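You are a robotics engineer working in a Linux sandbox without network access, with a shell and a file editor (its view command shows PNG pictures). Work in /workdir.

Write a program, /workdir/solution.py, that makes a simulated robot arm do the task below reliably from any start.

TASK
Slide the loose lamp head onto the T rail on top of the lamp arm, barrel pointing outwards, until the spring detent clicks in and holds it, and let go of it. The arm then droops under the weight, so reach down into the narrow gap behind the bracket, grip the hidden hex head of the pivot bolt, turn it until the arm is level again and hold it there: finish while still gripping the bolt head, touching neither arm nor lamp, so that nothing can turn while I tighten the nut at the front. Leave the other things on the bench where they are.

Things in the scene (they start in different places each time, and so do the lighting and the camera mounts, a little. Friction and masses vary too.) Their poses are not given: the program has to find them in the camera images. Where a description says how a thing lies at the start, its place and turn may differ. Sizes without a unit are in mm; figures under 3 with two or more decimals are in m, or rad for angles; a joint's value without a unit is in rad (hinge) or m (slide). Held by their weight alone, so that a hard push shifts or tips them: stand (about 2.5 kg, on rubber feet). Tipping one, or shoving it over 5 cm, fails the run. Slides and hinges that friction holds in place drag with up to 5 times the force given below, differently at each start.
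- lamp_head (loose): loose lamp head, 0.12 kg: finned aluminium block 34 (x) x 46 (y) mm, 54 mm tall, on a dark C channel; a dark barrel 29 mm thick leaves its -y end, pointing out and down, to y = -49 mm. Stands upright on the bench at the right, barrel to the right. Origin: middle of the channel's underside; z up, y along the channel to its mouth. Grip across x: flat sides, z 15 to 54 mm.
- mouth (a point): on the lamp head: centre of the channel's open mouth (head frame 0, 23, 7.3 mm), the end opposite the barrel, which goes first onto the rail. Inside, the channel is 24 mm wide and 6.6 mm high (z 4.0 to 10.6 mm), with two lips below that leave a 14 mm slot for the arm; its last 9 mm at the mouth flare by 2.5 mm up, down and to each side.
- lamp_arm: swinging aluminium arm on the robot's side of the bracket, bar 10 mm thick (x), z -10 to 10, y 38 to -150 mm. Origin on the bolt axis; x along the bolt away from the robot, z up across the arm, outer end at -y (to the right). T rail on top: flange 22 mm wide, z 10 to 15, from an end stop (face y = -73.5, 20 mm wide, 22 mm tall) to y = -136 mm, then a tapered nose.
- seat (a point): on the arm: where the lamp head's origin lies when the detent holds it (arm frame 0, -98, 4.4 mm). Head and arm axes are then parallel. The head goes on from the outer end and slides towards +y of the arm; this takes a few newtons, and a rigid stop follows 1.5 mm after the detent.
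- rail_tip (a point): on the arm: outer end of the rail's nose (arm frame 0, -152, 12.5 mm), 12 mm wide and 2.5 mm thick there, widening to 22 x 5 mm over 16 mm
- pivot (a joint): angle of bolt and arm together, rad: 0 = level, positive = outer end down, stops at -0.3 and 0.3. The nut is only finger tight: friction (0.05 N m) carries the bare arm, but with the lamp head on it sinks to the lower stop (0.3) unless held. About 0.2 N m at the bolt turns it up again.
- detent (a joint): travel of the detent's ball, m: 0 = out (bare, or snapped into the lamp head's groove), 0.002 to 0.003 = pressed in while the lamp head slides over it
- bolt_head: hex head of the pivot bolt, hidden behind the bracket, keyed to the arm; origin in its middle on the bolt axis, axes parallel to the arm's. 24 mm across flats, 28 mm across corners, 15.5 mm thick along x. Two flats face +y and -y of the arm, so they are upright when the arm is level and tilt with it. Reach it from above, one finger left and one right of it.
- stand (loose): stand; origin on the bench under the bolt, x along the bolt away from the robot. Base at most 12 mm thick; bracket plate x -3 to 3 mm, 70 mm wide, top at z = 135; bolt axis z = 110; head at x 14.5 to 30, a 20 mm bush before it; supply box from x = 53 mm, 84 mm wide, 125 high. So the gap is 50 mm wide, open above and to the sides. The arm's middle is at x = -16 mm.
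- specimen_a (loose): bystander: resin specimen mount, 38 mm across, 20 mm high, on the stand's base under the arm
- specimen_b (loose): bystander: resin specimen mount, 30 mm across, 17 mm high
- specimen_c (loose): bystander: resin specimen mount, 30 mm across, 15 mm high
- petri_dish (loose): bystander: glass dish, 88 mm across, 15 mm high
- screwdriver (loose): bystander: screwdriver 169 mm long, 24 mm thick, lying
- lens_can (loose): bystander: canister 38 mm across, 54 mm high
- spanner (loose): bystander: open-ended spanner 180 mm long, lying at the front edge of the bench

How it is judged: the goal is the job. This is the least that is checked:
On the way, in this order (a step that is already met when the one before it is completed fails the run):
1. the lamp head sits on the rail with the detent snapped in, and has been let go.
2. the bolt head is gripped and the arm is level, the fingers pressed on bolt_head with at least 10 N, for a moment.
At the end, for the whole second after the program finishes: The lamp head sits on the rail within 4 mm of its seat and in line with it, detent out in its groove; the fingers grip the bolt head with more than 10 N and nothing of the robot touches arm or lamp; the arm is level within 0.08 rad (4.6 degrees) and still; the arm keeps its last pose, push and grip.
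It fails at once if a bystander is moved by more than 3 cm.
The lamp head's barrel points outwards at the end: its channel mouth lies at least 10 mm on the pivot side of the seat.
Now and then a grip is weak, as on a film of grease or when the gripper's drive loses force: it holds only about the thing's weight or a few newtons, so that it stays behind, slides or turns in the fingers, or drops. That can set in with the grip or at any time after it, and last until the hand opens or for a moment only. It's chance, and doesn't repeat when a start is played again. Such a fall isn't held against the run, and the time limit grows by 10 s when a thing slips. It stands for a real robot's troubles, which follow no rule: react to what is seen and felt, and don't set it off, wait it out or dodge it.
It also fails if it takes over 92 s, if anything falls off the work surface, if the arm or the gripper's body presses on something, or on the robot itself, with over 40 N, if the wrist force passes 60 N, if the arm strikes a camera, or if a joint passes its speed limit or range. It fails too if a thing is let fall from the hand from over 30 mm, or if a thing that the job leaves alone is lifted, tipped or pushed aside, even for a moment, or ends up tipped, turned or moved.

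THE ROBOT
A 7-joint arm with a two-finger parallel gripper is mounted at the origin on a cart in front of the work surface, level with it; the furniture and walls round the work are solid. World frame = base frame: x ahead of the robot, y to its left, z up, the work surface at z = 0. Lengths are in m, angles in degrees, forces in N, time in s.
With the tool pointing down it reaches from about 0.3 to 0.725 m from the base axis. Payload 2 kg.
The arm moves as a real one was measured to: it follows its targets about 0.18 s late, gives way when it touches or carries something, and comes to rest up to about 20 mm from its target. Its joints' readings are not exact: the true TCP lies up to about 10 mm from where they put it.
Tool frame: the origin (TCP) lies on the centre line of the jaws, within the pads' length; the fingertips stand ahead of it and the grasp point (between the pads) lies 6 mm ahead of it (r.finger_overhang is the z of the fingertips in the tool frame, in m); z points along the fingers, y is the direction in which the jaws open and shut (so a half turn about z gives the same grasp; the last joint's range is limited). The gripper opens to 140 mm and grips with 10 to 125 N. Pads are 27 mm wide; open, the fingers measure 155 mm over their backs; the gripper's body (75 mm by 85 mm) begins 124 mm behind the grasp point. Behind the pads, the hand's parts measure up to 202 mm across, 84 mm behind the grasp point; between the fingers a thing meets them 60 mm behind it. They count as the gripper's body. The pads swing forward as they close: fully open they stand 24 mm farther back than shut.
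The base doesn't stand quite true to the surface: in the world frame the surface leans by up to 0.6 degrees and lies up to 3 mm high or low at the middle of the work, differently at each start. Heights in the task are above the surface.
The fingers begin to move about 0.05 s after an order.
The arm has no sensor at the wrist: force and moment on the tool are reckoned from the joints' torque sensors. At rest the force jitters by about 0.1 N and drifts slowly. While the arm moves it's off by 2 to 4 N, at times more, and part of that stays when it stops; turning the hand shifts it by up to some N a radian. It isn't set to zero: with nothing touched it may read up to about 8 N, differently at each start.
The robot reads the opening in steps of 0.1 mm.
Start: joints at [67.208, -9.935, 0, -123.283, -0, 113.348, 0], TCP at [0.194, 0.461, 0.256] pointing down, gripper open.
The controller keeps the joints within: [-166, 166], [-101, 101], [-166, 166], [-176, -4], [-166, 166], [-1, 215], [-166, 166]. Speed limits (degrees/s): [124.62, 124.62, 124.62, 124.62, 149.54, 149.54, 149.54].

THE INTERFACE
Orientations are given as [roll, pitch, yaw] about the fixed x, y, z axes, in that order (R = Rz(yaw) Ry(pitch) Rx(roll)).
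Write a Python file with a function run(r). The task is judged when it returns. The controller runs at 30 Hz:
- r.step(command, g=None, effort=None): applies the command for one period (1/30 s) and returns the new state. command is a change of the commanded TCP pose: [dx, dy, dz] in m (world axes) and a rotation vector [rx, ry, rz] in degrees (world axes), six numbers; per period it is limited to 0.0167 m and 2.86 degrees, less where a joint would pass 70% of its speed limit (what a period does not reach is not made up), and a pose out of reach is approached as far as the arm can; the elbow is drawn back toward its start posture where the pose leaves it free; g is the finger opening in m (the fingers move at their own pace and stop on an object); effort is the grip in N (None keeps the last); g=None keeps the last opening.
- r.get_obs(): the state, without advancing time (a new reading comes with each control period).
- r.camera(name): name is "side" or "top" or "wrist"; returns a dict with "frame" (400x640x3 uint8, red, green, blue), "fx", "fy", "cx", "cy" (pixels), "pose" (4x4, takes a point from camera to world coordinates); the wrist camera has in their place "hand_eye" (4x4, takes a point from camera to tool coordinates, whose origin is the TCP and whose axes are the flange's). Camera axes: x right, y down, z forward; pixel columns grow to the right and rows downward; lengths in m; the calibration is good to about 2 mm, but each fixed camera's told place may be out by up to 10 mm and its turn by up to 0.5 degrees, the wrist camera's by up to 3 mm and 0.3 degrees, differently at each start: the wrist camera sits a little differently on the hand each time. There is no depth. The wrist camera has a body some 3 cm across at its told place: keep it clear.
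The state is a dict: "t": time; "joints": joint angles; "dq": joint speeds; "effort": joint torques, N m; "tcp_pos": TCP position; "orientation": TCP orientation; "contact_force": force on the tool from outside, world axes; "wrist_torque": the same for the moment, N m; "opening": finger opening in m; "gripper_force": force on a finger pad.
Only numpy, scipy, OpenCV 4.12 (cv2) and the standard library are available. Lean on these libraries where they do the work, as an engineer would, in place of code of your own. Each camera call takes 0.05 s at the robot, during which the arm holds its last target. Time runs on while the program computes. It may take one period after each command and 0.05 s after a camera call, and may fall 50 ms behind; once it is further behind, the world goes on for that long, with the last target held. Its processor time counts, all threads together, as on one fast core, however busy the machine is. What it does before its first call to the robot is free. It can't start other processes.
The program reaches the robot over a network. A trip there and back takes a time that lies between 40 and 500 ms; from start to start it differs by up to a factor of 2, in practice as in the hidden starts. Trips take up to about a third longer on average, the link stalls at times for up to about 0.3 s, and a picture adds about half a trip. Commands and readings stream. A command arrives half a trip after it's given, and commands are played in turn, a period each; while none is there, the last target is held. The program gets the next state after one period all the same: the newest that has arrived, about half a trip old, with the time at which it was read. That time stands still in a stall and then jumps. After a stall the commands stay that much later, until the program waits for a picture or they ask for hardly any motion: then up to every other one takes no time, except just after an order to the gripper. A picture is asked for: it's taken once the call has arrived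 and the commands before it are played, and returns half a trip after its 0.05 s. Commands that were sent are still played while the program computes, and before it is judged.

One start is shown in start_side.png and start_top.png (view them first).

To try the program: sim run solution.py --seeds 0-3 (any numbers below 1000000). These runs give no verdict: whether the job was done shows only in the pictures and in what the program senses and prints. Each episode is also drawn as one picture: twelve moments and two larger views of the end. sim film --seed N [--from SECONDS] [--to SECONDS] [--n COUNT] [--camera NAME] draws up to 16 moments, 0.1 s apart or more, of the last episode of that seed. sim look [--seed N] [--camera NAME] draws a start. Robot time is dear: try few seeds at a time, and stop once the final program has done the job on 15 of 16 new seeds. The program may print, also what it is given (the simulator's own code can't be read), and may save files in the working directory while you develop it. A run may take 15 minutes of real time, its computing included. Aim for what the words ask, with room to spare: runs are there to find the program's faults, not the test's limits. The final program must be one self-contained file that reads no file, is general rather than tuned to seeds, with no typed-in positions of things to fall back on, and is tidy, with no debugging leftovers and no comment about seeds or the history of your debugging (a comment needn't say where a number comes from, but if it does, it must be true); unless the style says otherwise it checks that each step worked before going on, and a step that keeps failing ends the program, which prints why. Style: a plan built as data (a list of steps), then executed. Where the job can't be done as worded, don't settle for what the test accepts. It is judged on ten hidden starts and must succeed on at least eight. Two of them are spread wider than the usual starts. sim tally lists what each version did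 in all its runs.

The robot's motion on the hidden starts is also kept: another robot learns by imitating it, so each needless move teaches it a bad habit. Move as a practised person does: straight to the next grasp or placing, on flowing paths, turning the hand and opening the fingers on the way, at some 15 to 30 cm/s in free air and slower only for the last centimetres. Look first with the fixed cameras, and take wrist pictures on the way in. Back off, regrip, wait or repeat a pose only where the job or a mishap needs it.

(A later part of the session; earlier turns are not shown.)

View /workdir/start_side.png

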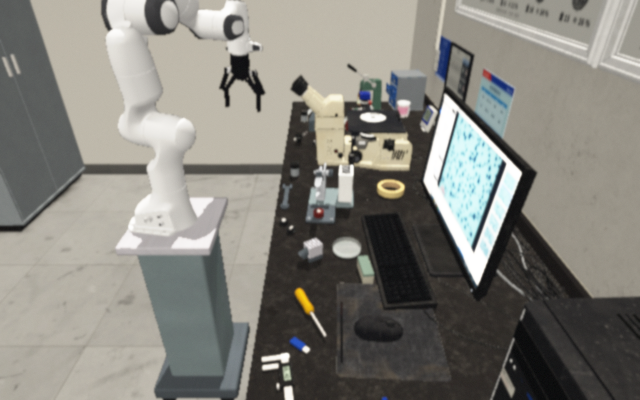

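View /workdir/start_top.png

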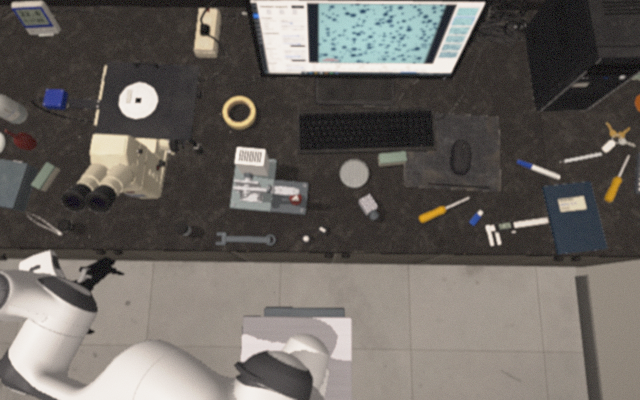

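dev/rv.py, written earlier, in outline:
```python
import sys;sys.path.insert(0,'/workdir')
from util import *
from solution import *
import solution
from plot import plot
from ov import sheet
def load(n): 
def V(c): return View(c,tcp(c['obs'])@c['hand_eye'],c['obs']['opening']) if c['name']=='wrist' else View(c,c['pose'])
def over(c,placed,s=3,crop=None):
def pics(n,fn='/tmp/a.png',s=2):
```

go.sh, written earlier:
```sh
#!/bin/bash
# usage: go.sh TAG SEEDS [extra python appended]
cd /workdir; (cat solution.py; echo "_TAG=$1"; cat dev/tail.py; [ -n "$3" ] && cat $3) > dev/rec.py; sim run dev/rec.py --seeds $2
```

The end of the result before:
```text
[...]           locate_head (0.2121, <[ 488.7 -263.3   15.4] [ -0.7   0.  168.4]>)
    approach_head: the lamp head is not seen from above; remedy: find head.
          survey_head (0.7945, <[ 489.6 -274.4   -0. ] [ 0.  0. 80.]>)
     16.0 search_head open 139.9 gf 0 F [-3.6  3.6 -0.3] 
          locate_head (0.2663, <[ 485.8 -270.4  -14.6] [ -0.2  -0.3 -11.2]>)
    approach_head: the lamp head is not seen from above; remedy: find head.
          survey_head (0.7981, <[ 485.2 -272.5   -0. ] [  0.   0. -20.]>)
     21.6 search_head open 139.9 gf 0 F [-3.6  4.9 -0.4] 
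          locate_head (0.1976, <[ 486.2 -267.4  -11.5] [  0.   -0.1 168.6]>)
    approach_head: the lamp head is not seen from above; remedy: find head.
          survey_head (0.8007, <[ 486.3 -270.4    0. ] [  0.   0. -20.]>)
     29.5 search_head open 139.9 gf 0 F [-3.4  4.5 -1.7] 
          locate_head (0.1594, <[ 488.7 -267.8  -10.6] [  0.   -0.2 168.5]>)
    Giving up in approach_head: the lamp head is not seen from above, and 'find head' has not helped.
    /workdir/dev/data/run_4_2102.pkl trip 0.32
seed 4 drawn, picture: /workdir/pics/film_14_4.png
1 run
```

```bash
cd /workdir; sim film --seed 4 --from 8.6 --to 12.2 --n 16 --camera wrist; cd dev; python3 - <<'E'
from rv import *
L,P,E=load('4_2102')
sheet([over(c,[],2,(0,0,640,400)) for c in P[2:4]]+[over(P[2],[],6,(250,130,420,300)),over(P[4],[],6,(250,130,420,300))],'/tmp/a.png',2)
for l in L[E[6][1]:E[6][1]+75:3]: print(l['step'],l['s']['t'],l['place'][:3],l['s']['tcp_pos'],l['s']['opening'],l['s']['gripper_force'],l['s']['contact_force'])
E
```

View /workdir/pics/part_4_0.png

View /tmp/a.png

```text
picture: /workdir/pics/part_1_4.png
carry_to_rail 8.575 [ 0.5188 -0.2645  0.0473] [ 0.5204 -0.2616  0.0448] 0.032232 80.6570291519165 [ 2.4432  4.7797 -2.6945]
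carry_to_rail 8.675 [ 0.5188 -0.2645  0.0537] [ 0.5195 -0.263   0.0447] 0.032232 80.83838224411011 [ 3.3541  4.8462 -2.5158]
carry_to_rail 8.775 [ 0.5188 -0.2645  0.0668] [ 0.5189 -0.264   0.0447] 0.033048 40.6852251291275 [ 2.5819  4.7658 -2.4413]
carry_to_rail 8.875 [ 0.5188 -0.2635  0.0848] [ 0.5188 -0.2641  0.0446] 0.033184 38.293721079826355 [ 2.63    4.2865 -2.2904]
carry_to_rail 8.975 [ 0.5188 -0.2575  0.1056] [ 0.5188 -0.2641  0.0445] 0.033184 38.2415109872818 [ 2.6653  4.2136 -2.2388]
put_head_back 9.075 [ 0.5187 -0.2506  0.1192] [ 0.5193 -0.2648  0.0463] 0.044336 0.0 [ 3.0636  4.4036 -2.2395]
put_head_back 9.1667 [ 0.5188 -0.2533  0.114 ] [ 0.5198 -0.2651  0.0536] 0.045016 0.0 [ 1.4099  4.5653 -2.171 ]
put_head_back 9.275 [ 0.519  -0.2574  0.1047] [ 0.5208 -0.2646  0.0708] 0.045016 0.0 [ 2.4269  4.5212 -3.3453]
put_head_back 9.375 [ 0.5191 -0.2603  0.0933] [ 0.522  -0.2628  0.0931] 0.045016 0.0 [ 3.1804  3.636  -2.1601]
put_head_back 9.475 [ 0.5191 -0.2606  0.0831] [ 0.5222 -0.2563  0.1176] 0.045016 0.0 [2.8041 5.0554 0.6393]
put_head_back 9.575 [ 0.5191 -0.2606  0.0715] [ 0.5241 -0.2505  0.1341] 0.045016 0.0 [2.834  5.3639 2.0989]
put_head_back 9.675 [ 0.5191 -0.2606  0.0599] [ 0.5236 -0.2518  0.1318] 0.031008 0.0 [3.0832 5.9131 0.9144]
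put_head_back 9.775 [ 0.5191 -0.2606  0.0507] [ 0.5219 -0.2578  0.1181] 0.005984 0.0 [2.7893 5.7195 0.1466]
put_head_back 9.875 [ 0.5191 -0.2606  0.0455] [ 0.5199 -0.2635  0.0999] 0.0 0.0 [2.566  3.4672 0.1934]
put_head_back 9.975 [ 0.5191 -0.2606  0.0448] [ 0.5204 -0.2657  0.0883] 0.0 0.0 [6.2169 3.7201 4.1089]
put_head_back 10.075 [ 0.5191 -0.2606  0.0448] [ 0.523  -0.2656  0.0875] 0.0 10.79737690568436 [-4.3003  6.7683 20.2537]
put_head_back 10.175 [ 0.5191 -0.2606  0.0448] [ 0.5233 -0.2656  0.0874] 0.0 12.081351923989132 [-3.3491  6.9603 23.7708]
release_head 10.275 [ 0.5191 -0.2606  0.0448] [ 0.5233 -0.2656  0.0873] 0.0 13.703461502445862 [-4.7204  7.4407 26.9129]
release_head 10.3667 [ 0.5191 -0.2606  0.0448] [ 0.5233 -0.2656  0.0873] 0.0 13.25212283525616 [-4.5341  7.0362 26.1598]
release_head 10.475 [ 0.5191 -0.2606  0.0448] [ 0.5233 -0.2656  0.0873] 0.0 13.183665822143666 [-4.7414  6.876  26.3612]
release_head 10.575 [ 0.5191 -0.2606  0.0448] [ 0.5232 -0.2656  0.0873] 0.0 13.17560512572527 [-4.6564  7.0683 26.1653]
approach_head 10.675 [ 0.5191 -0.2606  0.0452] [ 0.5246 -0.2659  0.0875] 0.005712 7.298023765033577 [ 3.9044  6.4861 15.7416]
approach_head 10.7667 [ 0.5191 -0.2609  0.0516] [ 0.5342 -0.2662  0.0877] 0.02856 10.828517669287976 [ 5.2219  4.844  20.7159]
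approach_head 10.875 [ 0.519  -0.2615  0.0645] [ 0.5396 -0.2662  0.0873] 0.05576 9.78622095339233 [ 4.5996  5.3689 20.4288]
approach_head 10.9667 [ 0.519  -0.2622  0.0817] [ 0.539  -0.2668  0.0866] 0.062016 12.342441214132123 [ 2.6622  8.1994 24.1784]
```

```text
The path /workdir/pics/part_4_0.png does not exist. Please provide a valid path.
```

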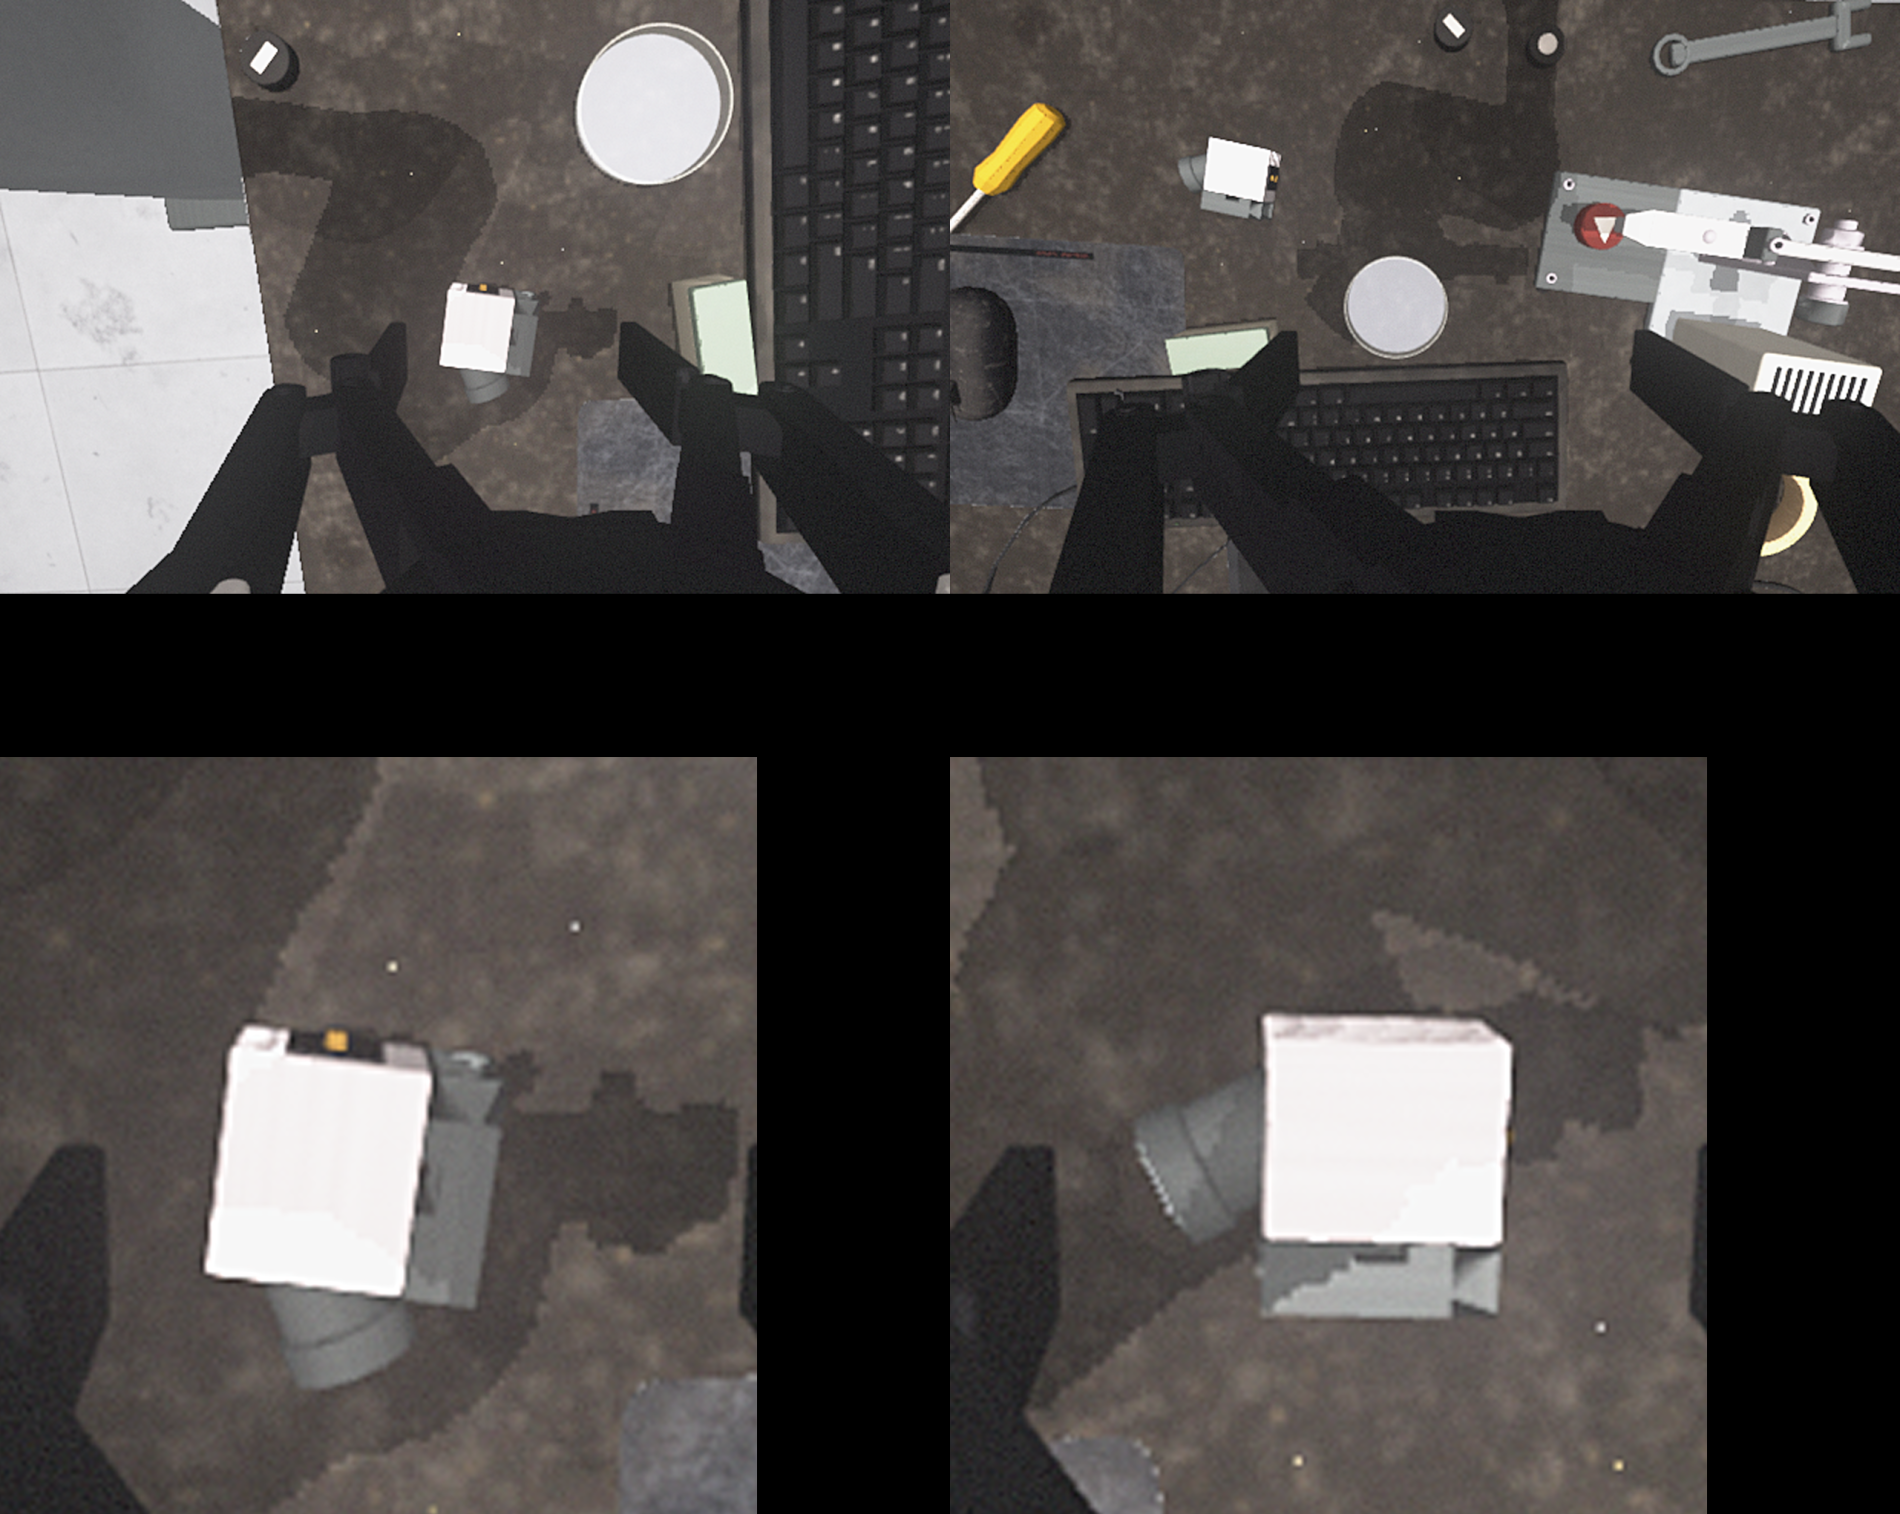

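```bash
cd /workdir/dev; python3 - <<'E'
from rv import *
import glob
for fn in sorted(glob.glob('data/run_*.pkl')):
    L,P,E=pickle.load(open(fn,'rb'))
    g=[l['s']['gripper_force'] for l in L if l['step'] in('carry_to_rail','sight_rail','line_up','slide_on')];b=[l['s']['gripper_force'] for l in L if l['step'] in('level_arm',)]
    print(fn,np.round([min(g or [0]),max(g or [0]),min(b or [0]),max(b or [0])]))
L,P,E=load('4_2102')
for l in L[E[3][1]:E[6][1]+16]: print(l['step'],l['s']['t'],round(l['s']['opening']*1e3,1),round(l['s']['gripper_force'],1),end=' | ')
E
```

```text
data/run_1_8868.pkl [0 0 0 0]
data/run_2_0818.pkl [81. 81. 69. 70.]
data/run_2_1810.pkl [81. 81. 69. 69.]
data/run_2_5571.pkl [81. 82.  0.  0.]
data/run_2_5836.pkl [81. 81. 70. 70.]
data/run_3_3181.pkl [81. 82. 69. 70.]
data/run_3_4241.pkl [80. 81. 69. 70.]
data/run_3_5571.pkl [81. 81.  0.  0.]
data/run_3_8022.pkl [80. 81. 69. 69.]
data/run_4_2102.pkl [ 0. 81.  0.  0.]
grip_head 6.9083 62.0 0.0 | grip_head 6.9417 62.0 0.0 | grip_head 6.9667 62.0 0.0 | grip_head 7.0083 62.0 3.0 | grip_head 7.0417 62.0 3.0 | grip_head 7.075 62.0 3.0 | grip_head 7.1083 62.0 3.0 | grip_head 7.1417 62.0 3.0 | grip_head 7.1667 62.0 3.0 | grip_head 7.2083 62.0 3.0 | grip_head 7.2417 62.0 3.0 | grip_head 7.275 62.0 3.0 | grip_head 7.3 57.9 3.0 | grip_head 7.3417 48.0 3.0 | grip_head 7.375 39.7 3.0 | grip_head 7.4083 32.5 3.0 | grip_head 7.4417 32.2 3.0 | grip_head 7.475 32.2 3.0 | grip_head 7.5083 32.2 3.0 | release_head 7.5333 32.2 80.5 | release_head 7.575 32.2 80.5 | release_head 7.6083 32.2 80.6 | release_head 7.6417 32.2 80.7 | release_head 7.675 32.2 80.9 | release_head 7.7083 32.2 80.9 | release_head 7.7417 32.2 80.9 | release_head 7.775 32.2 80.9 | release_head 7.8 32.2 80.9 | release_head 7.8333 32.2 80.9 | release_head 7.875 32.2 80.9 | release_head 7.9083 32.2 80.9 | grip_head 7.9417 38.1 0.0 | grip_head 7.975 46.2 0.0 | grip_head 8.0083 54.5 0.0 | grip_head 8.0417 60.9 0.0 | grip_head 8.075 61.9 0.0 | grip_head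 8.1083 62.0 0.0 | grip_head 8.1417 62.0 0.0 | grip_head 8.175 62.0 0.0 | grip_head 8.2083 62.0 0.0 | grip_head 8.2417 62.0 0.0 | grip_head 8.2667 62.0 0.0 | grip_head 8.3083 62.0 0.0 | grip_head 8.3417 56.0 0.0 | grip_head 8.375 48.0 0.0 | grip_head 8.4083 39.7 0.0 | grip_head 8.4417 32.5 64.0 | grip_head 8.475 32.2 80.6 | grip_head 8.5 32.2 80.6 | grip_head 8.5417 32.2 80.7 | carry_to_rail 8.575 32.2 80.7 | carry_to_rail 8.6083 32.2 80.7 | carry_to_rail 8.6417 32.2 80.8 | carry_to_rail 8.675 32.2 80.8 | carry_to_rail 8.7083 32.2 80.8 | carry_to_rail 8.7417 32.9 47.6 | carry_to_rail 8.775 33.0 40.7 | carry_to_rail 8.8 33.2 39.0 | carry_to_rail 8.8417 33.2 38.4 | carry_to_rail 8.875 33.2 38.3 | carry_to_rail 8.9083 33.2 38.3 | carry_to_rail 8.9333 33.2 38.2 | carry_to_rail 8.975 33.2 38.2 | carry_to_rail 9.0083 33.2 38.2 | carry_to_rail 9.0417 39.0 0.0 | put_head_back 9.075 44.3 0.0 |
```

```bash
cd /workdir && wc -l solution.py && sed -n 1,480p solution.py
```

```bash
cd /workdir && sed -n 480,1100p solution.py
```

```bash
cd /workdir && cat dev/go.sh dev/tail.py dev/f1.py dev/ed.py dev/rv.py; sim tally
```

```text
993 solution.py
"""Slide the lamp head onto the lamp arm's rail, then level the arm by its bolt head and hold it.

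The parts are found by fitting simple solid models to the pictures: roughly in the top camera,
exactly in the wrist camera. The job is the list of steps in PLAN, at the end of the file.
"""
from collections import Counter

import cv2
import numpy as np
from scipy.ndimage import map_coordinates
from scipy.spatial import ConvexHull
from scipy.spatial.transform import Rotation

MM = 1e-3


# ---------------------------------------------------------------- geometry

def rigid(shift=(0, 0, 0), turn=(0, 0, 0)):
    """4x4 pose from a translation and a rotation vector (rad)."""
    T = np.eye(4)
    T[:3, :3] = cv2.Rodrigues(np.array(turn, float))[0]
    T[:3, 3] = shift
    return T


def about(point, x):
    """The small move x (shift, rotation vector) that turns about this point."""
    return rigid(point + x[:3], x[3:6]) @ rigid(-point)


def apply(T, points):
    return points @ T[:3, :3].T + T[:3, 3]


def difference(a, b):
    """The move (shift and rotation vector, world axes) that takes pose b to pose a."""
    return np.r_[a[:3, 3] - b[:3, 3], Rotation.from_matrix(a[:3, :3] @ b[:3, :3].T).as_rotvec()]


def moved(pose, move):
    return about(pose[:3, 3], move) @ pose


def yawed(pose, angle):
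    return moved(pose, np.r_[0, 0, 0, 0, 0, angle])


def raised(pose, height):
    return rigid((0, 0, height)) @ pose


def heading(pose):
    return np.arctan2(pose[1, 0], pose[0, 0])


def wrap(angle):
    return (angle + np.pi) % (2 * np.pi) - np.pi


def best(results):
    return max(results, key=lambda result: result[0])


# ---------------------------------------------------------------- models of the parts

class Solid:
    """A convex piece of a part, given by its corners in mm.

    shade: rough brightness of its top and of its sides, for drawing it.
    edges: which of its edges show well in pictures: "outline", "top", "both" or "none".
    sign: +1 if it is brighter than what surrounds it, -1 if darker, 0 if that varies.
    """

    def __init__(self, corners, shade, edges="outline", sign=0):
        self.corners = np.array(corners, float) * MM
        self.shade, self.kind, self.sign = shade, edges, sign
        planes = ConvexHull(self.corners).equations
        self.planes = planes[np.unique(planes.round(6) + 0.0, axis=0, return_index=True)[1]]
        self.on_face = abs(self.corners @ self.planes[:, :3].T + self.planes[:, 3]).T < 1e-6
        self.middles = np.array([self.corners[on].mean(0) for on in self.on_face])
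        self.edges = []
        for i in range(len(self.planes) if edges != "none" else 0):
            for j in range(i):
                ends = self.corners[self.on_face[i] & self.on_face[j]]
                if len(ends) == 2 and np.linalg.norm(ends[0] - ends[1]) > 2 * MM:
                    upper, lower = (i, j) if self.planes[i, 2] > self.planes[j, 2] else (j, i)
                    self.edges.append((ends[0], ends[1], upper, lower))

    def hides(self, eye, points):
        """Which of the points lie in this solid or behind it, seen from the eye."""
        outside = self.planes[:, :3] @ eye + self.planes[:, 3] - 0.3 * MM
        rate = (points - eye) @ self.planes[:, :3].T
        cross = -outside / np.where(rate == 0, 1e-12, rate)
        return np.where(rate < 0, cross, 0).max(1) < np.where(rate >= 0, cross, 1).min(1)


def box(x, y, z):
    return [(a, b, c) for a in x for b in y for c in z]


def prism(start, end, radius, sides=12):
    """Corners of a regular prism that has a flat to either side."""
    start, end = np.array(start, float), np.array(end, float)
    axis = (end - start) / np.linalg.norm(end - start)
    across = np.cross(axis, (0, 0, 1))
    across /= np.linalg.norm(across)
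    angles = (np.arange(sides)[:, None] + 0.5) * 2 * np.pi / sides
    ring = radius * (np.cos(angles) * across + np.sin(angles) * np.cross(axis, across))
    return np.vstack([start + ring, end + ring])


# Each part in its own frame. Sizes are the task's or were measured in wrist pictures.
STAND = [
    Solid(box((-57, 108.4), (-63, 63.3), (2, 10.5)), (0.5, 0.3), "top", 1),         # base
    Solid(box((-57, 43.2), (-170.7, -63), (2, 9.5)), (0.3, 0.2), "top", 1),         # base under the arm
    Solid(prism((-36, 0, 110), (14.5, 0, 110), 13), (0.6, 0.6), "none"),            # nut and bush
    Solid(box((-3, 3), (-35, 35), (12, 135)), (0.9, 0.4), "both"),                  # bracket
    Solid(box((53, 102.5), (-42, 42), (12, 125)), (1.0, 0.5), "both"),              # supply box and its vents
    *(Solid(box((61, 95.2), (y - 1.7, y + 1.7), (125, 126)), (0.2, 0.2), "outline", -1)
      for y in 7.56 * np.arange(-4, 5)),
]
PLAIN_STAND = STAND[:5]     # for searching: a row of vents also matches when it is one vent out
ARM = [
    Solid(box((-5, 5), (-150, 38), (-10, 10)), (0.9, 0.5), "both"),                 # bar
    Solid(box((-11, 11), (-136, -74), (10, 15)), (1.0, 0.6), "top", 1),             # rail and its nose
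    Solid(box((-11, 11), (-136,), (10, 15)) + box((-6, 6), (-153.2,), (11.25, 13.75)), (1.0, 0.9), "top", 1),
    Solid(box((-10, 10), (-74, -64.5), (10, 32)), (0.3, 0.15)),                     # end stop
    Solid(prism((30.5, 0, 0), (46, 0, 0), 13.86, 6), (0.25, 0.2)),                  # bolt head
]
HEAD = [
    Solid(box((-16.5, 16.5), (-22.5, 22.5), (0, 12)), (0.15, 0.15), "none"),        # channel
    Solid(prism((0, -24, 35), (0, -40, 21), 14.5), (0.25, 0.25), "none"),           # barrel
    Solid(box((-17, 17), (-23, 23), (14.5, 40)), (0.7, 0.55), "outline", 1),        # block
    Solid(box((-13, 13), (23.5, 24.1), (24.9, 46.8)), (0.0, 0.0), "outline", -1),   # black panel over the mouth
    *(Solid(box((x - 1.3, x + 1.3), (-23.1, 23.1), (40, 54)), (1.0, 0.55), "top", 1)    # fins
      for x in 6.3 * np.arange(-2.5, 3)),
]

HEAD_WIDTH, BOLT_WIDTH = 34 * MM, 24 * MM
CONTACTS = np.array([(-6.3, 25, 34.5), (6.3, 25, 34.5)]) * MM       # two gold studs on the black panel
HEAD_TOP = np.array([0, 0, 54]) * MM
RAIL_MIDDLE = np.array([-16, -120, 125]) * MM       # in the stand's frame, with the arm level
BOLT = np.array([26, 0, 110]) * MM                  # where the pads take the bolt head, in the stand's frame
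SEAT, AT_NOSE, AT_BALL = -98 * MM, -175 * MM, -124 * MM     # y of the head on the arm
DROOP = 0.3


def arm_pose(pivot):
    """Pose of the arm in the stand's frame."""
    return rigid(np.array([-16, 0, 110]) * MM, (pivot, 0, 0))


def on_rail(y, resting=False):
    """Pose of the head in the arm's frame, its channel centred on the rail or resting on it."""
    return rigid((0, y, (4.4 if resting else 5.2) * MM))


# ---------------------------------------------------------------- pictures

# Outline of the gripper in the wrist picture (pixels) with the jaws 34 and 80 mm apart.
HAND_AT_34 = np.array([(101, 400), (160, 360), (252, 260), (291, 255), (291, 239), (306, 237), (309, 218),
                       (320, 218), (320, 270), (338, 322), (350, 357), (401, 357), (391, 298), (370, 255),
                       (370, 218), (380, 218), (405, 250), (458, 256), (640, 376), (640, 400)])
HAND_AT_80 = np.array([(93, 400), (120, 378), (195, 265), (238, 262), (238, 244), (261, 241), (275, 220),
                       (285, 220), (282, 272), (311, 322), (330, 356), (441, 356), (439, 303), (405, 257),
                       (406, 220), (416, 220), (454, 254), (511, 261), (640, 366), (640, 400)])
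GLARE = (-0.14, 0.37)       # px by which an edge seems shifted to its dark side: any edge, and more if overexposed


class View:
    """A picture together with the pose of the camera that took it."""

    def __init__(self, shot, pose, opening=None):
        self.eye, self.axes, self.inverse = pose[:3, 3], pose[:3, :3], np.linalg.inv(pose)
        self.focal = np.array([shot["fx"], shot["fy"]])
        self.centre = np.array([shot["cx"], shot["cy"]])
        self.frame = shot["frame"]
        self.grey = self.frame.astype(np.float32) @ np.float32([0.2, 0.3, 0.5])
        self.free = np.ones(self.grey.shape, bool) if opening is None else ~self.fingers(opening)
        soft = cv2.GaussianBlur(np.log(self.grey + 25), (0, 0), 1.0)
        self.slopes = [cv2.Sobel(soft, cv2.CV_32F, dx, 1 - dx, scale=1 / 8) * self.free for dx in (1, 0)]

    def fingers(self, opening):
        """Mask of the gripper in a wrist picture: whatever is black near its known outline."""
        outline = np.int32(HAND_AT_34 + (opening / MM - 34) / (80 - 34) * (HAND_AT_80 - HAND_AT_34))
        near = cv2.dilate(cv2.fillPoly(np.zeros(self.grey.shape, np.uint8), [outline], 1), np.ones((17, 17)))
        near[:213] = 0
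        smooth = cv2.medianBlur(self.frame.max(2), 5)
        black = smooth < np.median(smooth[-25:, 300:420]) + 32
        return cv2.dilate(near & black, np.ones((5, 5))) > 0

    def metal(self):
        """The picture's brightness with coloured things dimmed."""
        high, low = (pick(self.frame, axis=2).astype(np.float32) for pick in (np.max, np.min))
        return (self.grey - 1.5 * (high - low - 0.15 * self.grey).clip(0)).clip(np.percentile(self.grey[::4], 20))

    def project(self, points):
        p = apply(self.inverse, points)
        return p[..., :2] / p[..., 2:] * self.focal + self.centre

    def dragged(self, pose, point, shift):
        """The pose moved level, so that this point of it shifts in the picture by so many pixels."""
        point = apply(pose, point)
        ray = self.axes @ np.append((self.project(point) + shift - self.centre) / self.focal, 1)
        return rigid(self.eye + ray * (point[2] - self.eye[2]) / ray[2] - point) @ pose

    def shows(self, pixels):
        u, v = np.rint(pixels).astype(int).T
        h, w = self.free.shape
        return (u > 3) & (u < w - 4) & (v > 3) & (v < h - 4) & self.free[v.clip(0, h - 1), u.clip(0, w - 1)]


def corners(solids):
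    return np.vstack([solid.corners for solid in solids])


def draw(view, placed, margin=4):
    """A rough drawing of the parts [(solids, pose)] as the view would show them, and its first pixel."""
    faces = []
    for solids, pose in placed:
        for solid in solids:
            pixels = view.project(apply(pose, solid.corners))
            top = solid.on_face[(solid.planes[:, :3] @ pose[2, :3]).argmax()]
            faces += [(pixels, solid.shade[1]), (pixels[top], solid.shade[0])]
    every = np.vstack([pixels for pixels, _ in faces])
    first = np.floor(every.min(0)) - margin
    size = (np.ceil(every.max(0)) + margin - first).astype(int)
    canvas = np.zeros(4 * size[::-1], np.float32)
    for pixels, shade in faces:
        cv2.fillConvexPoly(canvas, cv2.convexHull(np.int32(4 * (pixels - first + 0.5))), shade)
    return cv2.GaussianBlur(cv2.resize(canvas, size, interpolation=cv2.INTER_AREA), (0, 0), 0.8), first


def match_drawing(view, image, placed, reach, snug=False):
    """Slide a drawing of the parts over the image, reach pixels each way: (likeness, pose of the first part).

    snug: let things next to the parts count for less, which takes longer.
    """
    drawing, first = draw(view, placed)
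    low = np.maximum(first - reach, 0).astype(int)
    high = np.maximum(first + reach + drawing.shape[::-1], 0).astype(int)
    area = image[low[1]:high[1], low[0]:high[0]]
    solids, pose = placed[0]
    if area.shape[0] < drawing.shape[0] or area.shape[1] < drawing.shape[1]:
        return 0.0, pose
    likeness = cv2.matchTemplate(area, drawing, cv2.TM_CCOEFF_NORMED)
    if snug:
        near = cv2.dilate(np.float32(drawing > 0.1), cv2.getStructuringElement(cv2.MORPH_ELLIPSE, (7, 7)))
        masked = cv2.matchTemplate(area, drawing, cv2.TM_CCOEFF_NORMED, mask=near)
        likeness = 0.4 * likeness + 0.6 * np.nan_to_num(masked, posinf=0, neginf=0)
    contrast = cv2.matchTemplate(area, drawing - drawing.mean(), cv2.TM_CCORR) / (drawing.var() * drawing.size)
    _, score, _, at = cv2.minMaxLoc(likeness * (contrast / 70).clip(0, 1))
    return score, view.dragged(pose, corners(solids).mean(0), low + at - first)


def edge_points(view, solids, pose, blockers=(), spacing=3.0):
    """Points on the visible edges of a part, which the blockers [(solids, pose)] may hide.

    Returns the points in the part's frame, their edges' outward normals in the picture and
    the expected signs of the contrast.
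    """
    eye = apply(np.linalg.inv(pose), view.eye)
    rows = []
    for k, solid in enumerate(solids):
        facing = solid.planes[:, :3] @ eye + solid.planes[:, 3] > 0
        for a, b, upper, lower in solid.edges:
            outline = facing[upper] != facing[lower]
            rim = facing[upper] and solid.planes[upper, 2] > 0.99
            if (outline and solid.kind != "top") or (rim and solid.kind != "outline"):
                rows.append((a, b, solid.middles[upper if facing[upper] else lower], solid.middles[lower],
                             solid.kind == "both" and not outline, solid.sign if outline else 1, k))
    a, b, inside, flank, crease, sign, owner = map(np.array, zip(*rows))
    pa, pb, inside, flank = (view.project(apply(pose, p)) for p in (a, b, inside, flank))
    length = np.linalg.norm(pb - pa, axis=1)
    normal = (pb - pa) @ [[0, 1], [-1, 0]] / length[:, None].clip(1e-6)
    normal *= np.sign(((pa - inside) * normal).sum(1))[:, None]
    merges_with_outline = crease & (abs(((flank - pa) * normal).sum(1)) < 1.5)
    count = np.where((length > 2.5) & ~merges_with_outline, ((length - 2) // spacing).clip(1, 200), 0).astype(int)
    edge = np.repeat(np.arange(len(a)), count)
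    along = (np.arange(len(edge)) - (np.cumsum(count) - count)[edge] + 1) / (count[edge] + 1)
    points = a[edge] + along[:, None] * (b - a)[edge]
    seen = view.shows(view.project(apply(pose, points)))
    for k, solid in enumerate(solids):
        seen &= ~solid.hides(eye, points) | (owner[edge] == k)
    for others, their_pose in blockers:
        into = np.linalg.inv(their_pose)
        for solid in others:
            seen &= ~solid.hides(apply(into, view.eye), apply(into @ pose, points))
    return points[seen], normal[edge[seen]], sign[edge[seen]]


def crowding(normals):
    """Weights that keep many edge points of one direction from outvoting a few of another."""
    return (60 / (((normals @ normals.T) ** 2 > 0.8).sum(1) + 20)).clip(0, 1)


def votes(normals):
    """The same weights, scaled to sum to a little under 1."""
    weights = crowding(normals)
    return weights / (weights.sum() + 6)


def match_edges(view, solids, pose, reach, blockers=(), spacing=4.0):
    """Slide a part's edges over the picture's, reach pixels each way: (share that meet, pose)."""
    points, normals, signs = edge_points(view, solids, pose, blockers, spacing)
    if len(points) == 0:
        return 0.0, pose
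    across, down = (np.arange(-n, n + 1) for n in np.broadcast_to(reach, 2))
    h, w = view.grey.shape
    u, v = np.rint(view.project(apply(pose, points))).astype(int).T[..., None, None]
    at = (v + down[:, None]).clip(0, h - 1) * w + (u + across).clip(0, w - 1)
    gx, gy = (slope.take(at) for slope in view.slopes)
    nx, ny, signs = np.float32([*normals.T, signs])[..., None, None]
    drop = -(gx * nx + gy * ny)
    drop = np.where(signs == 0, abs(drop), drop * signs) - 0.5 * abs(gx * ny - gy * nx)
    _, score, _, (col, row) = cv2.minMaxLoc(np.tensordot(votes(normals), np.tanh(drop.clip(0) / 0.06), 1))
    return score, view.dragged(pose, points.mean(0), (across[col], down[row]))


def find_edges(view, pixels, normals, signs, reach):
    """Look across each edge of the model for the picture's: its offset (px), contrast and brightness."""
    steps = np.arange(-reach - 1.5, reach + 1.6, 0.5)
    tangents = normals @ [[0, 1], [-1, 0]]
    at = (pixels[:, None, None] + steps[:, None, None] * normals[:, None, None]
          + np.array([-0.8, 0, 0.8])[:, None] * tangents[:, None, None])
    profile = map_coordinates(view.grey, [at[..., 1], at[..., 0]], order=1, mode="nearest").mean(2)
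    drop = (profile[:, :-4] + profile[:, 1:-3] - profile[:, 3:-1] - profile[:, 4:]) / 2
    strength = np.where(signs[:, None] == 0, abs(drop), drop * signs[:, None])
    left, mid, right = strength[:, :-2], strength[:, 1:-1], strength[:, 2:]
    merit = np.sqrt(mid.clip(0)) * ((mid >= left) & (mid > right)) * np.exp(-0.5 * (steps[3:-3] / reach) ** 2)
    n, k = np.arange(len(pixels)), merit.argmax(1)
    bend = (left - 2 * mid + right)[n, k].clip(None, -1e-6)
    offset = steps[3:-3][k] + (0.25 * (left - right)[n, k] / bend).clip(-0.5, 0.5)
    return offset, np.where(merit[n, k] > 0, drop[n, k + 1], 0), np.maximum(profile[n, k], profile[n, k + 6])


def fit(view, parts, place, start, sigma, blockers=(), reaches=(3, 2, 1.5, 1.5)):
    """Fit the edges of the parts to the picture, to a fraction of a pixel.

    place(x) gives their poses for the parameters x, which are believed to be zero within
    sigma. The glare is fitted with them. Returns x and, for each part, the share of its edge
    points that found an edge.
    """
    n = len(start)
    x, belief, weight = np.r_[start, GLARE], np.r_[np.zeros(n), GLARE], np.r_[sigma, 0.1, 0.15] ** -2.0
    for reach in reaches:
        placed = list(zip(parts, place(x[:n])))
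        points, normals, signs = zip(*(edge_points(view, *part, [*placed[:k], *placed[k + 1:], *blockers])
                                       for k, part in enumerate(placed)))
        say = np.concatenate([crowding(some) for some in normals])
        normals, signs = np.concatenate(normals), np.concatenate(signs)
        here, *nudged = (np.vstack([view.project(apply(*pair)) for pair in zip(place(x[:n] + nudge), points)])
                         for nudge in [0, *(1e-5 * np.eye(n))])
        offset, contrast, bright = find_edges(view, here, normals, signs, reach)
        J = np.column_stack([((there - here) * normals).sum(1) / 1e-5 for there in nudged]
                            + [np.sign(contrast), np.sign(contrast) * ((bright - 225) / 25).clip(0, 1)])
        offset = offset - J[:, n:] @ x[n:]
        trust = say * ((abs(contrast) - 5) / 25).clip(0, 1) / 0.4 ** 2
        step = np.zeros(n + 2)
        for scale in (reach, reach / 2, reach / 4, reach / 4):
            w = trust / (1 + ((offset - J @ step) / scale) ** 2) ** 2
            step = np.linalg.solve(J.T @ (w[:, None] * J) + np.diag(weight),
                                   J.T @ (w * offset) + weight * (belief - x))
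        x = x + step
    good = (abs(offset - J @ step) < 0.7) & (abs(contrast) > 8)
    cuts = np.cumsum([len(p) for p in points])[:-1]
    return x[:n], [votes(some) @ met for some, met in zip(np.split(normals, cuts), np.split(good, cuts))]


# ---------------------------------------------------------------- finding the parts

BENCH_TILES = [(0.5, y, 0) for y in (-0.45, -0.15, 0.15, 0.45)]     # the bench is searched tile by tile


def survey_stand(view):
    """Rough pose of the stand, anywhere on the bench: (likeness, pose)."""
    def attempt(pose, reach):
        return match_drawing(view, view.grey, [(STAND, pose), (ARM, pose @ arm_pose(0))], reach)

    _, pose = best(attempt(rigid(tile, (0, 0, yaw)), 60)
                   for tile in BENCH_TILES for yaw in np.radians(range(-40, 41, 10)))
    return best(attempt(yawed(pose, turn), 8) for turn in np.radians(range(-8, 9, 2)))


def survey_head(view, stand, tiles=BENCH_TILES, reach=55):
    """Rough pose of the head, within reach pixels of any of the tiles: (likeness, pose)."""
    image = view.metal()
    cv2.fillConvexPoly(image, cv2.convexHull(np.int32(view.project(apply(stand, corners(STAND))))),
                       float(image.min()))

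    def attempt(pose, reach, step, snug=False):
        return best(match_drawing(view, image, [(HEAD, yawed(pose, turn))], reach, snug)
                    for turn in np.radians(range(0, 360, step)))

    rough = sorted((attempt(rigid(tile), reach, 30) for tile in tiles), key=lambda result: -result[0])
    return best(attempt(pose, 5, 10, snug=True) for _, pose in rough[:2])


def mouth_evidence(view, head):
    """How sure it is that the mouth is where this pose has it: from -1 to 1, and 0 if the gold studs are hidden."""
    eye = apply(np.linalg.inv(head), view.eye)
    if eye[1] < 0.03:
        return 0.0
    gold = cv2.dilate(cv2.subtract(view.frame[..., 0], view.frame[..., 2]), np.ones((5, 5)))
    u, v = view.project(apply(head, CONTACTS)).T
    return np.clip(map_coordinates(gold, [v, u], order=0).min() / 60 - 1, -1, 1)


def locate_head(view, guess):
    """Exact pose of the head standing on the bench near the guess: (quality, pose)."""
    image = view.metal()
    _, rough = best(match_drawing(view, image, [(HEAD, yawed(guess, turn))], 60)
                    for turn in np.radians([-10, 0, 10, 90, 180, 270]))
    results = []
    for flip in (0, np.pi):
        _, pose = best(match_edges(view, HEAD, yawed(rough, flip + turn), 3) for turn in np.radians(range(-12, 13, 3)))
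        x, (share,) = fit(view, [HEAD], lambda x: [pose @ about(HEAD_TOP, x)], np.zeros(6),
                          [0.01, 0.01, 0.006, 0.01, 0.01, 0.1])
        pose = pose @ about(HEAD_TOP, x)
        results.append((match_drawing(view, image, [(HEAD, pose)], 1)[0] + mouth_evidence(view, pose), share, pose))
    return best(results)[1:]


def locate_held(view, guess):
    """Exact pose of the head between the fingers, where it may have slid or turned: (quality, pose)."""
    def refine(start, depth_sigma, pitch_sigma):
        x, (share,) = fit(view, [HEAD], lambda x: [start @ about(HEAD_TOP, x)], np.zeros(6),
                          [0.004, 0.004, depth_sigma, pitch_sigma, 0.008, 0.015])
        return share, start @ about(HEAD_TOP, x)

    def slipped(depths, pitches, reach, count):
        starts = [match_edges(view, HEAD, guess @ about(HEAD_TOP, np.r_[0, 0, -depth * MM, np.radians(pitch), 0, 0]),
                              (6, reach)) for depth in depths for pitch in pitches]
        return best(refine(start, 0.004, 0.08) for _, start in sorted(starts, key=lambda result: -result[0])[:count])

    quality, head = refine(match_edges(view, HEAD, guess, (7, 9))[1], 0.0015, 0.015)
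    if quality > 0.5:
        other_quality, other = slipped([0], [-12, -6, 6, 12], 9, 1)
    else:
        other_quality, other = slipped(range(0, 31, 6), range(-30, 31, 6), 55, 4)
    return (other_quality, other) if other_quality > quality + 0.07 else (quality, head)


def acquire_stand(view, guess, blockers):
    """Pose of the stand and angle of the arm from a rough guess of the pose alone."""
    _, stand = best(match_edges(view, PLAIN_STAND, yawed(guess, turn), 30, [*blockers, (ARM, guess @ arm_pose(0))], 7)
                    for turn in np.radians([-2, 0, 2]))
    x, _ = fit(view, [STAND], lambda x: [stand @ about(RAIL_MIDDLE, x)], np.zeros(6),
               [0.01, 0.01, 0.008, 0.012, 0.012, 0.03], [*blockers, (ARM, stand @ arm_pose(0))], (4, 3, 2))
    stand = stand @ about(RAIL_MIDDLE, x)
    _, pivot = best((match_edges(view, ARM, stand @ arm_pose(pivot), 1, blockers)[0], pivot)
                    for pivot in np.linspace(-DROOP, DROOP, 25))
    return stand, pivot


def locate_stand(view, stand, pivot, sigma, blockers):
    """Refine the stand's pose and the arm's angle: (quality for stand and arm, pose, angle)."""
    def place(x):
        pose = stand @ about(RAIL_MIDDLE, x)
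        return [pose, pose @ arm_pose(pivot + x[6])]

    x, shares = fit(view, [STAND, ARM], place, np.zeros(7), sigma, blockers, (5, 3, 2, 1.5, 1.5))
    return shares, place(x)[0], pivot + x[6]


def locate_lamp(view, stand, pivot):
    """Refine the stand's pose with the head on the arm: (quality for stand, arm and head, pose, angle, head's y)."""
    arm = stand @ arm_pose(pivot)
    _, stand = match_edges(view, PLAIN_STAND, stand, 14, [(ARM, arm), (HEAD, arm @ on_rail(SEAT))], 5)
    x, _ = fit(view, [STAND], lambda x: [stand @ about(BOLT, x)], np.zeros(6), [0.005] * 3 + [0.012] * 3,
               [(ARM, stand @ arm_pose(pivot))], (4, 3, 2))
    stand = stand @ about(BOLT, x)

    def likeness(pivot, y, skew):
        arm = stand @ arm_pose(pivot)
        head = yawed(arm @ on_rail(y), skew)
        return (match_edges(view, HEAD, head, (1, 2))[0] + match_edges(view, ARM, arm, 1, [(HEAD, head)])[0],
                pivot, y, skew)
```

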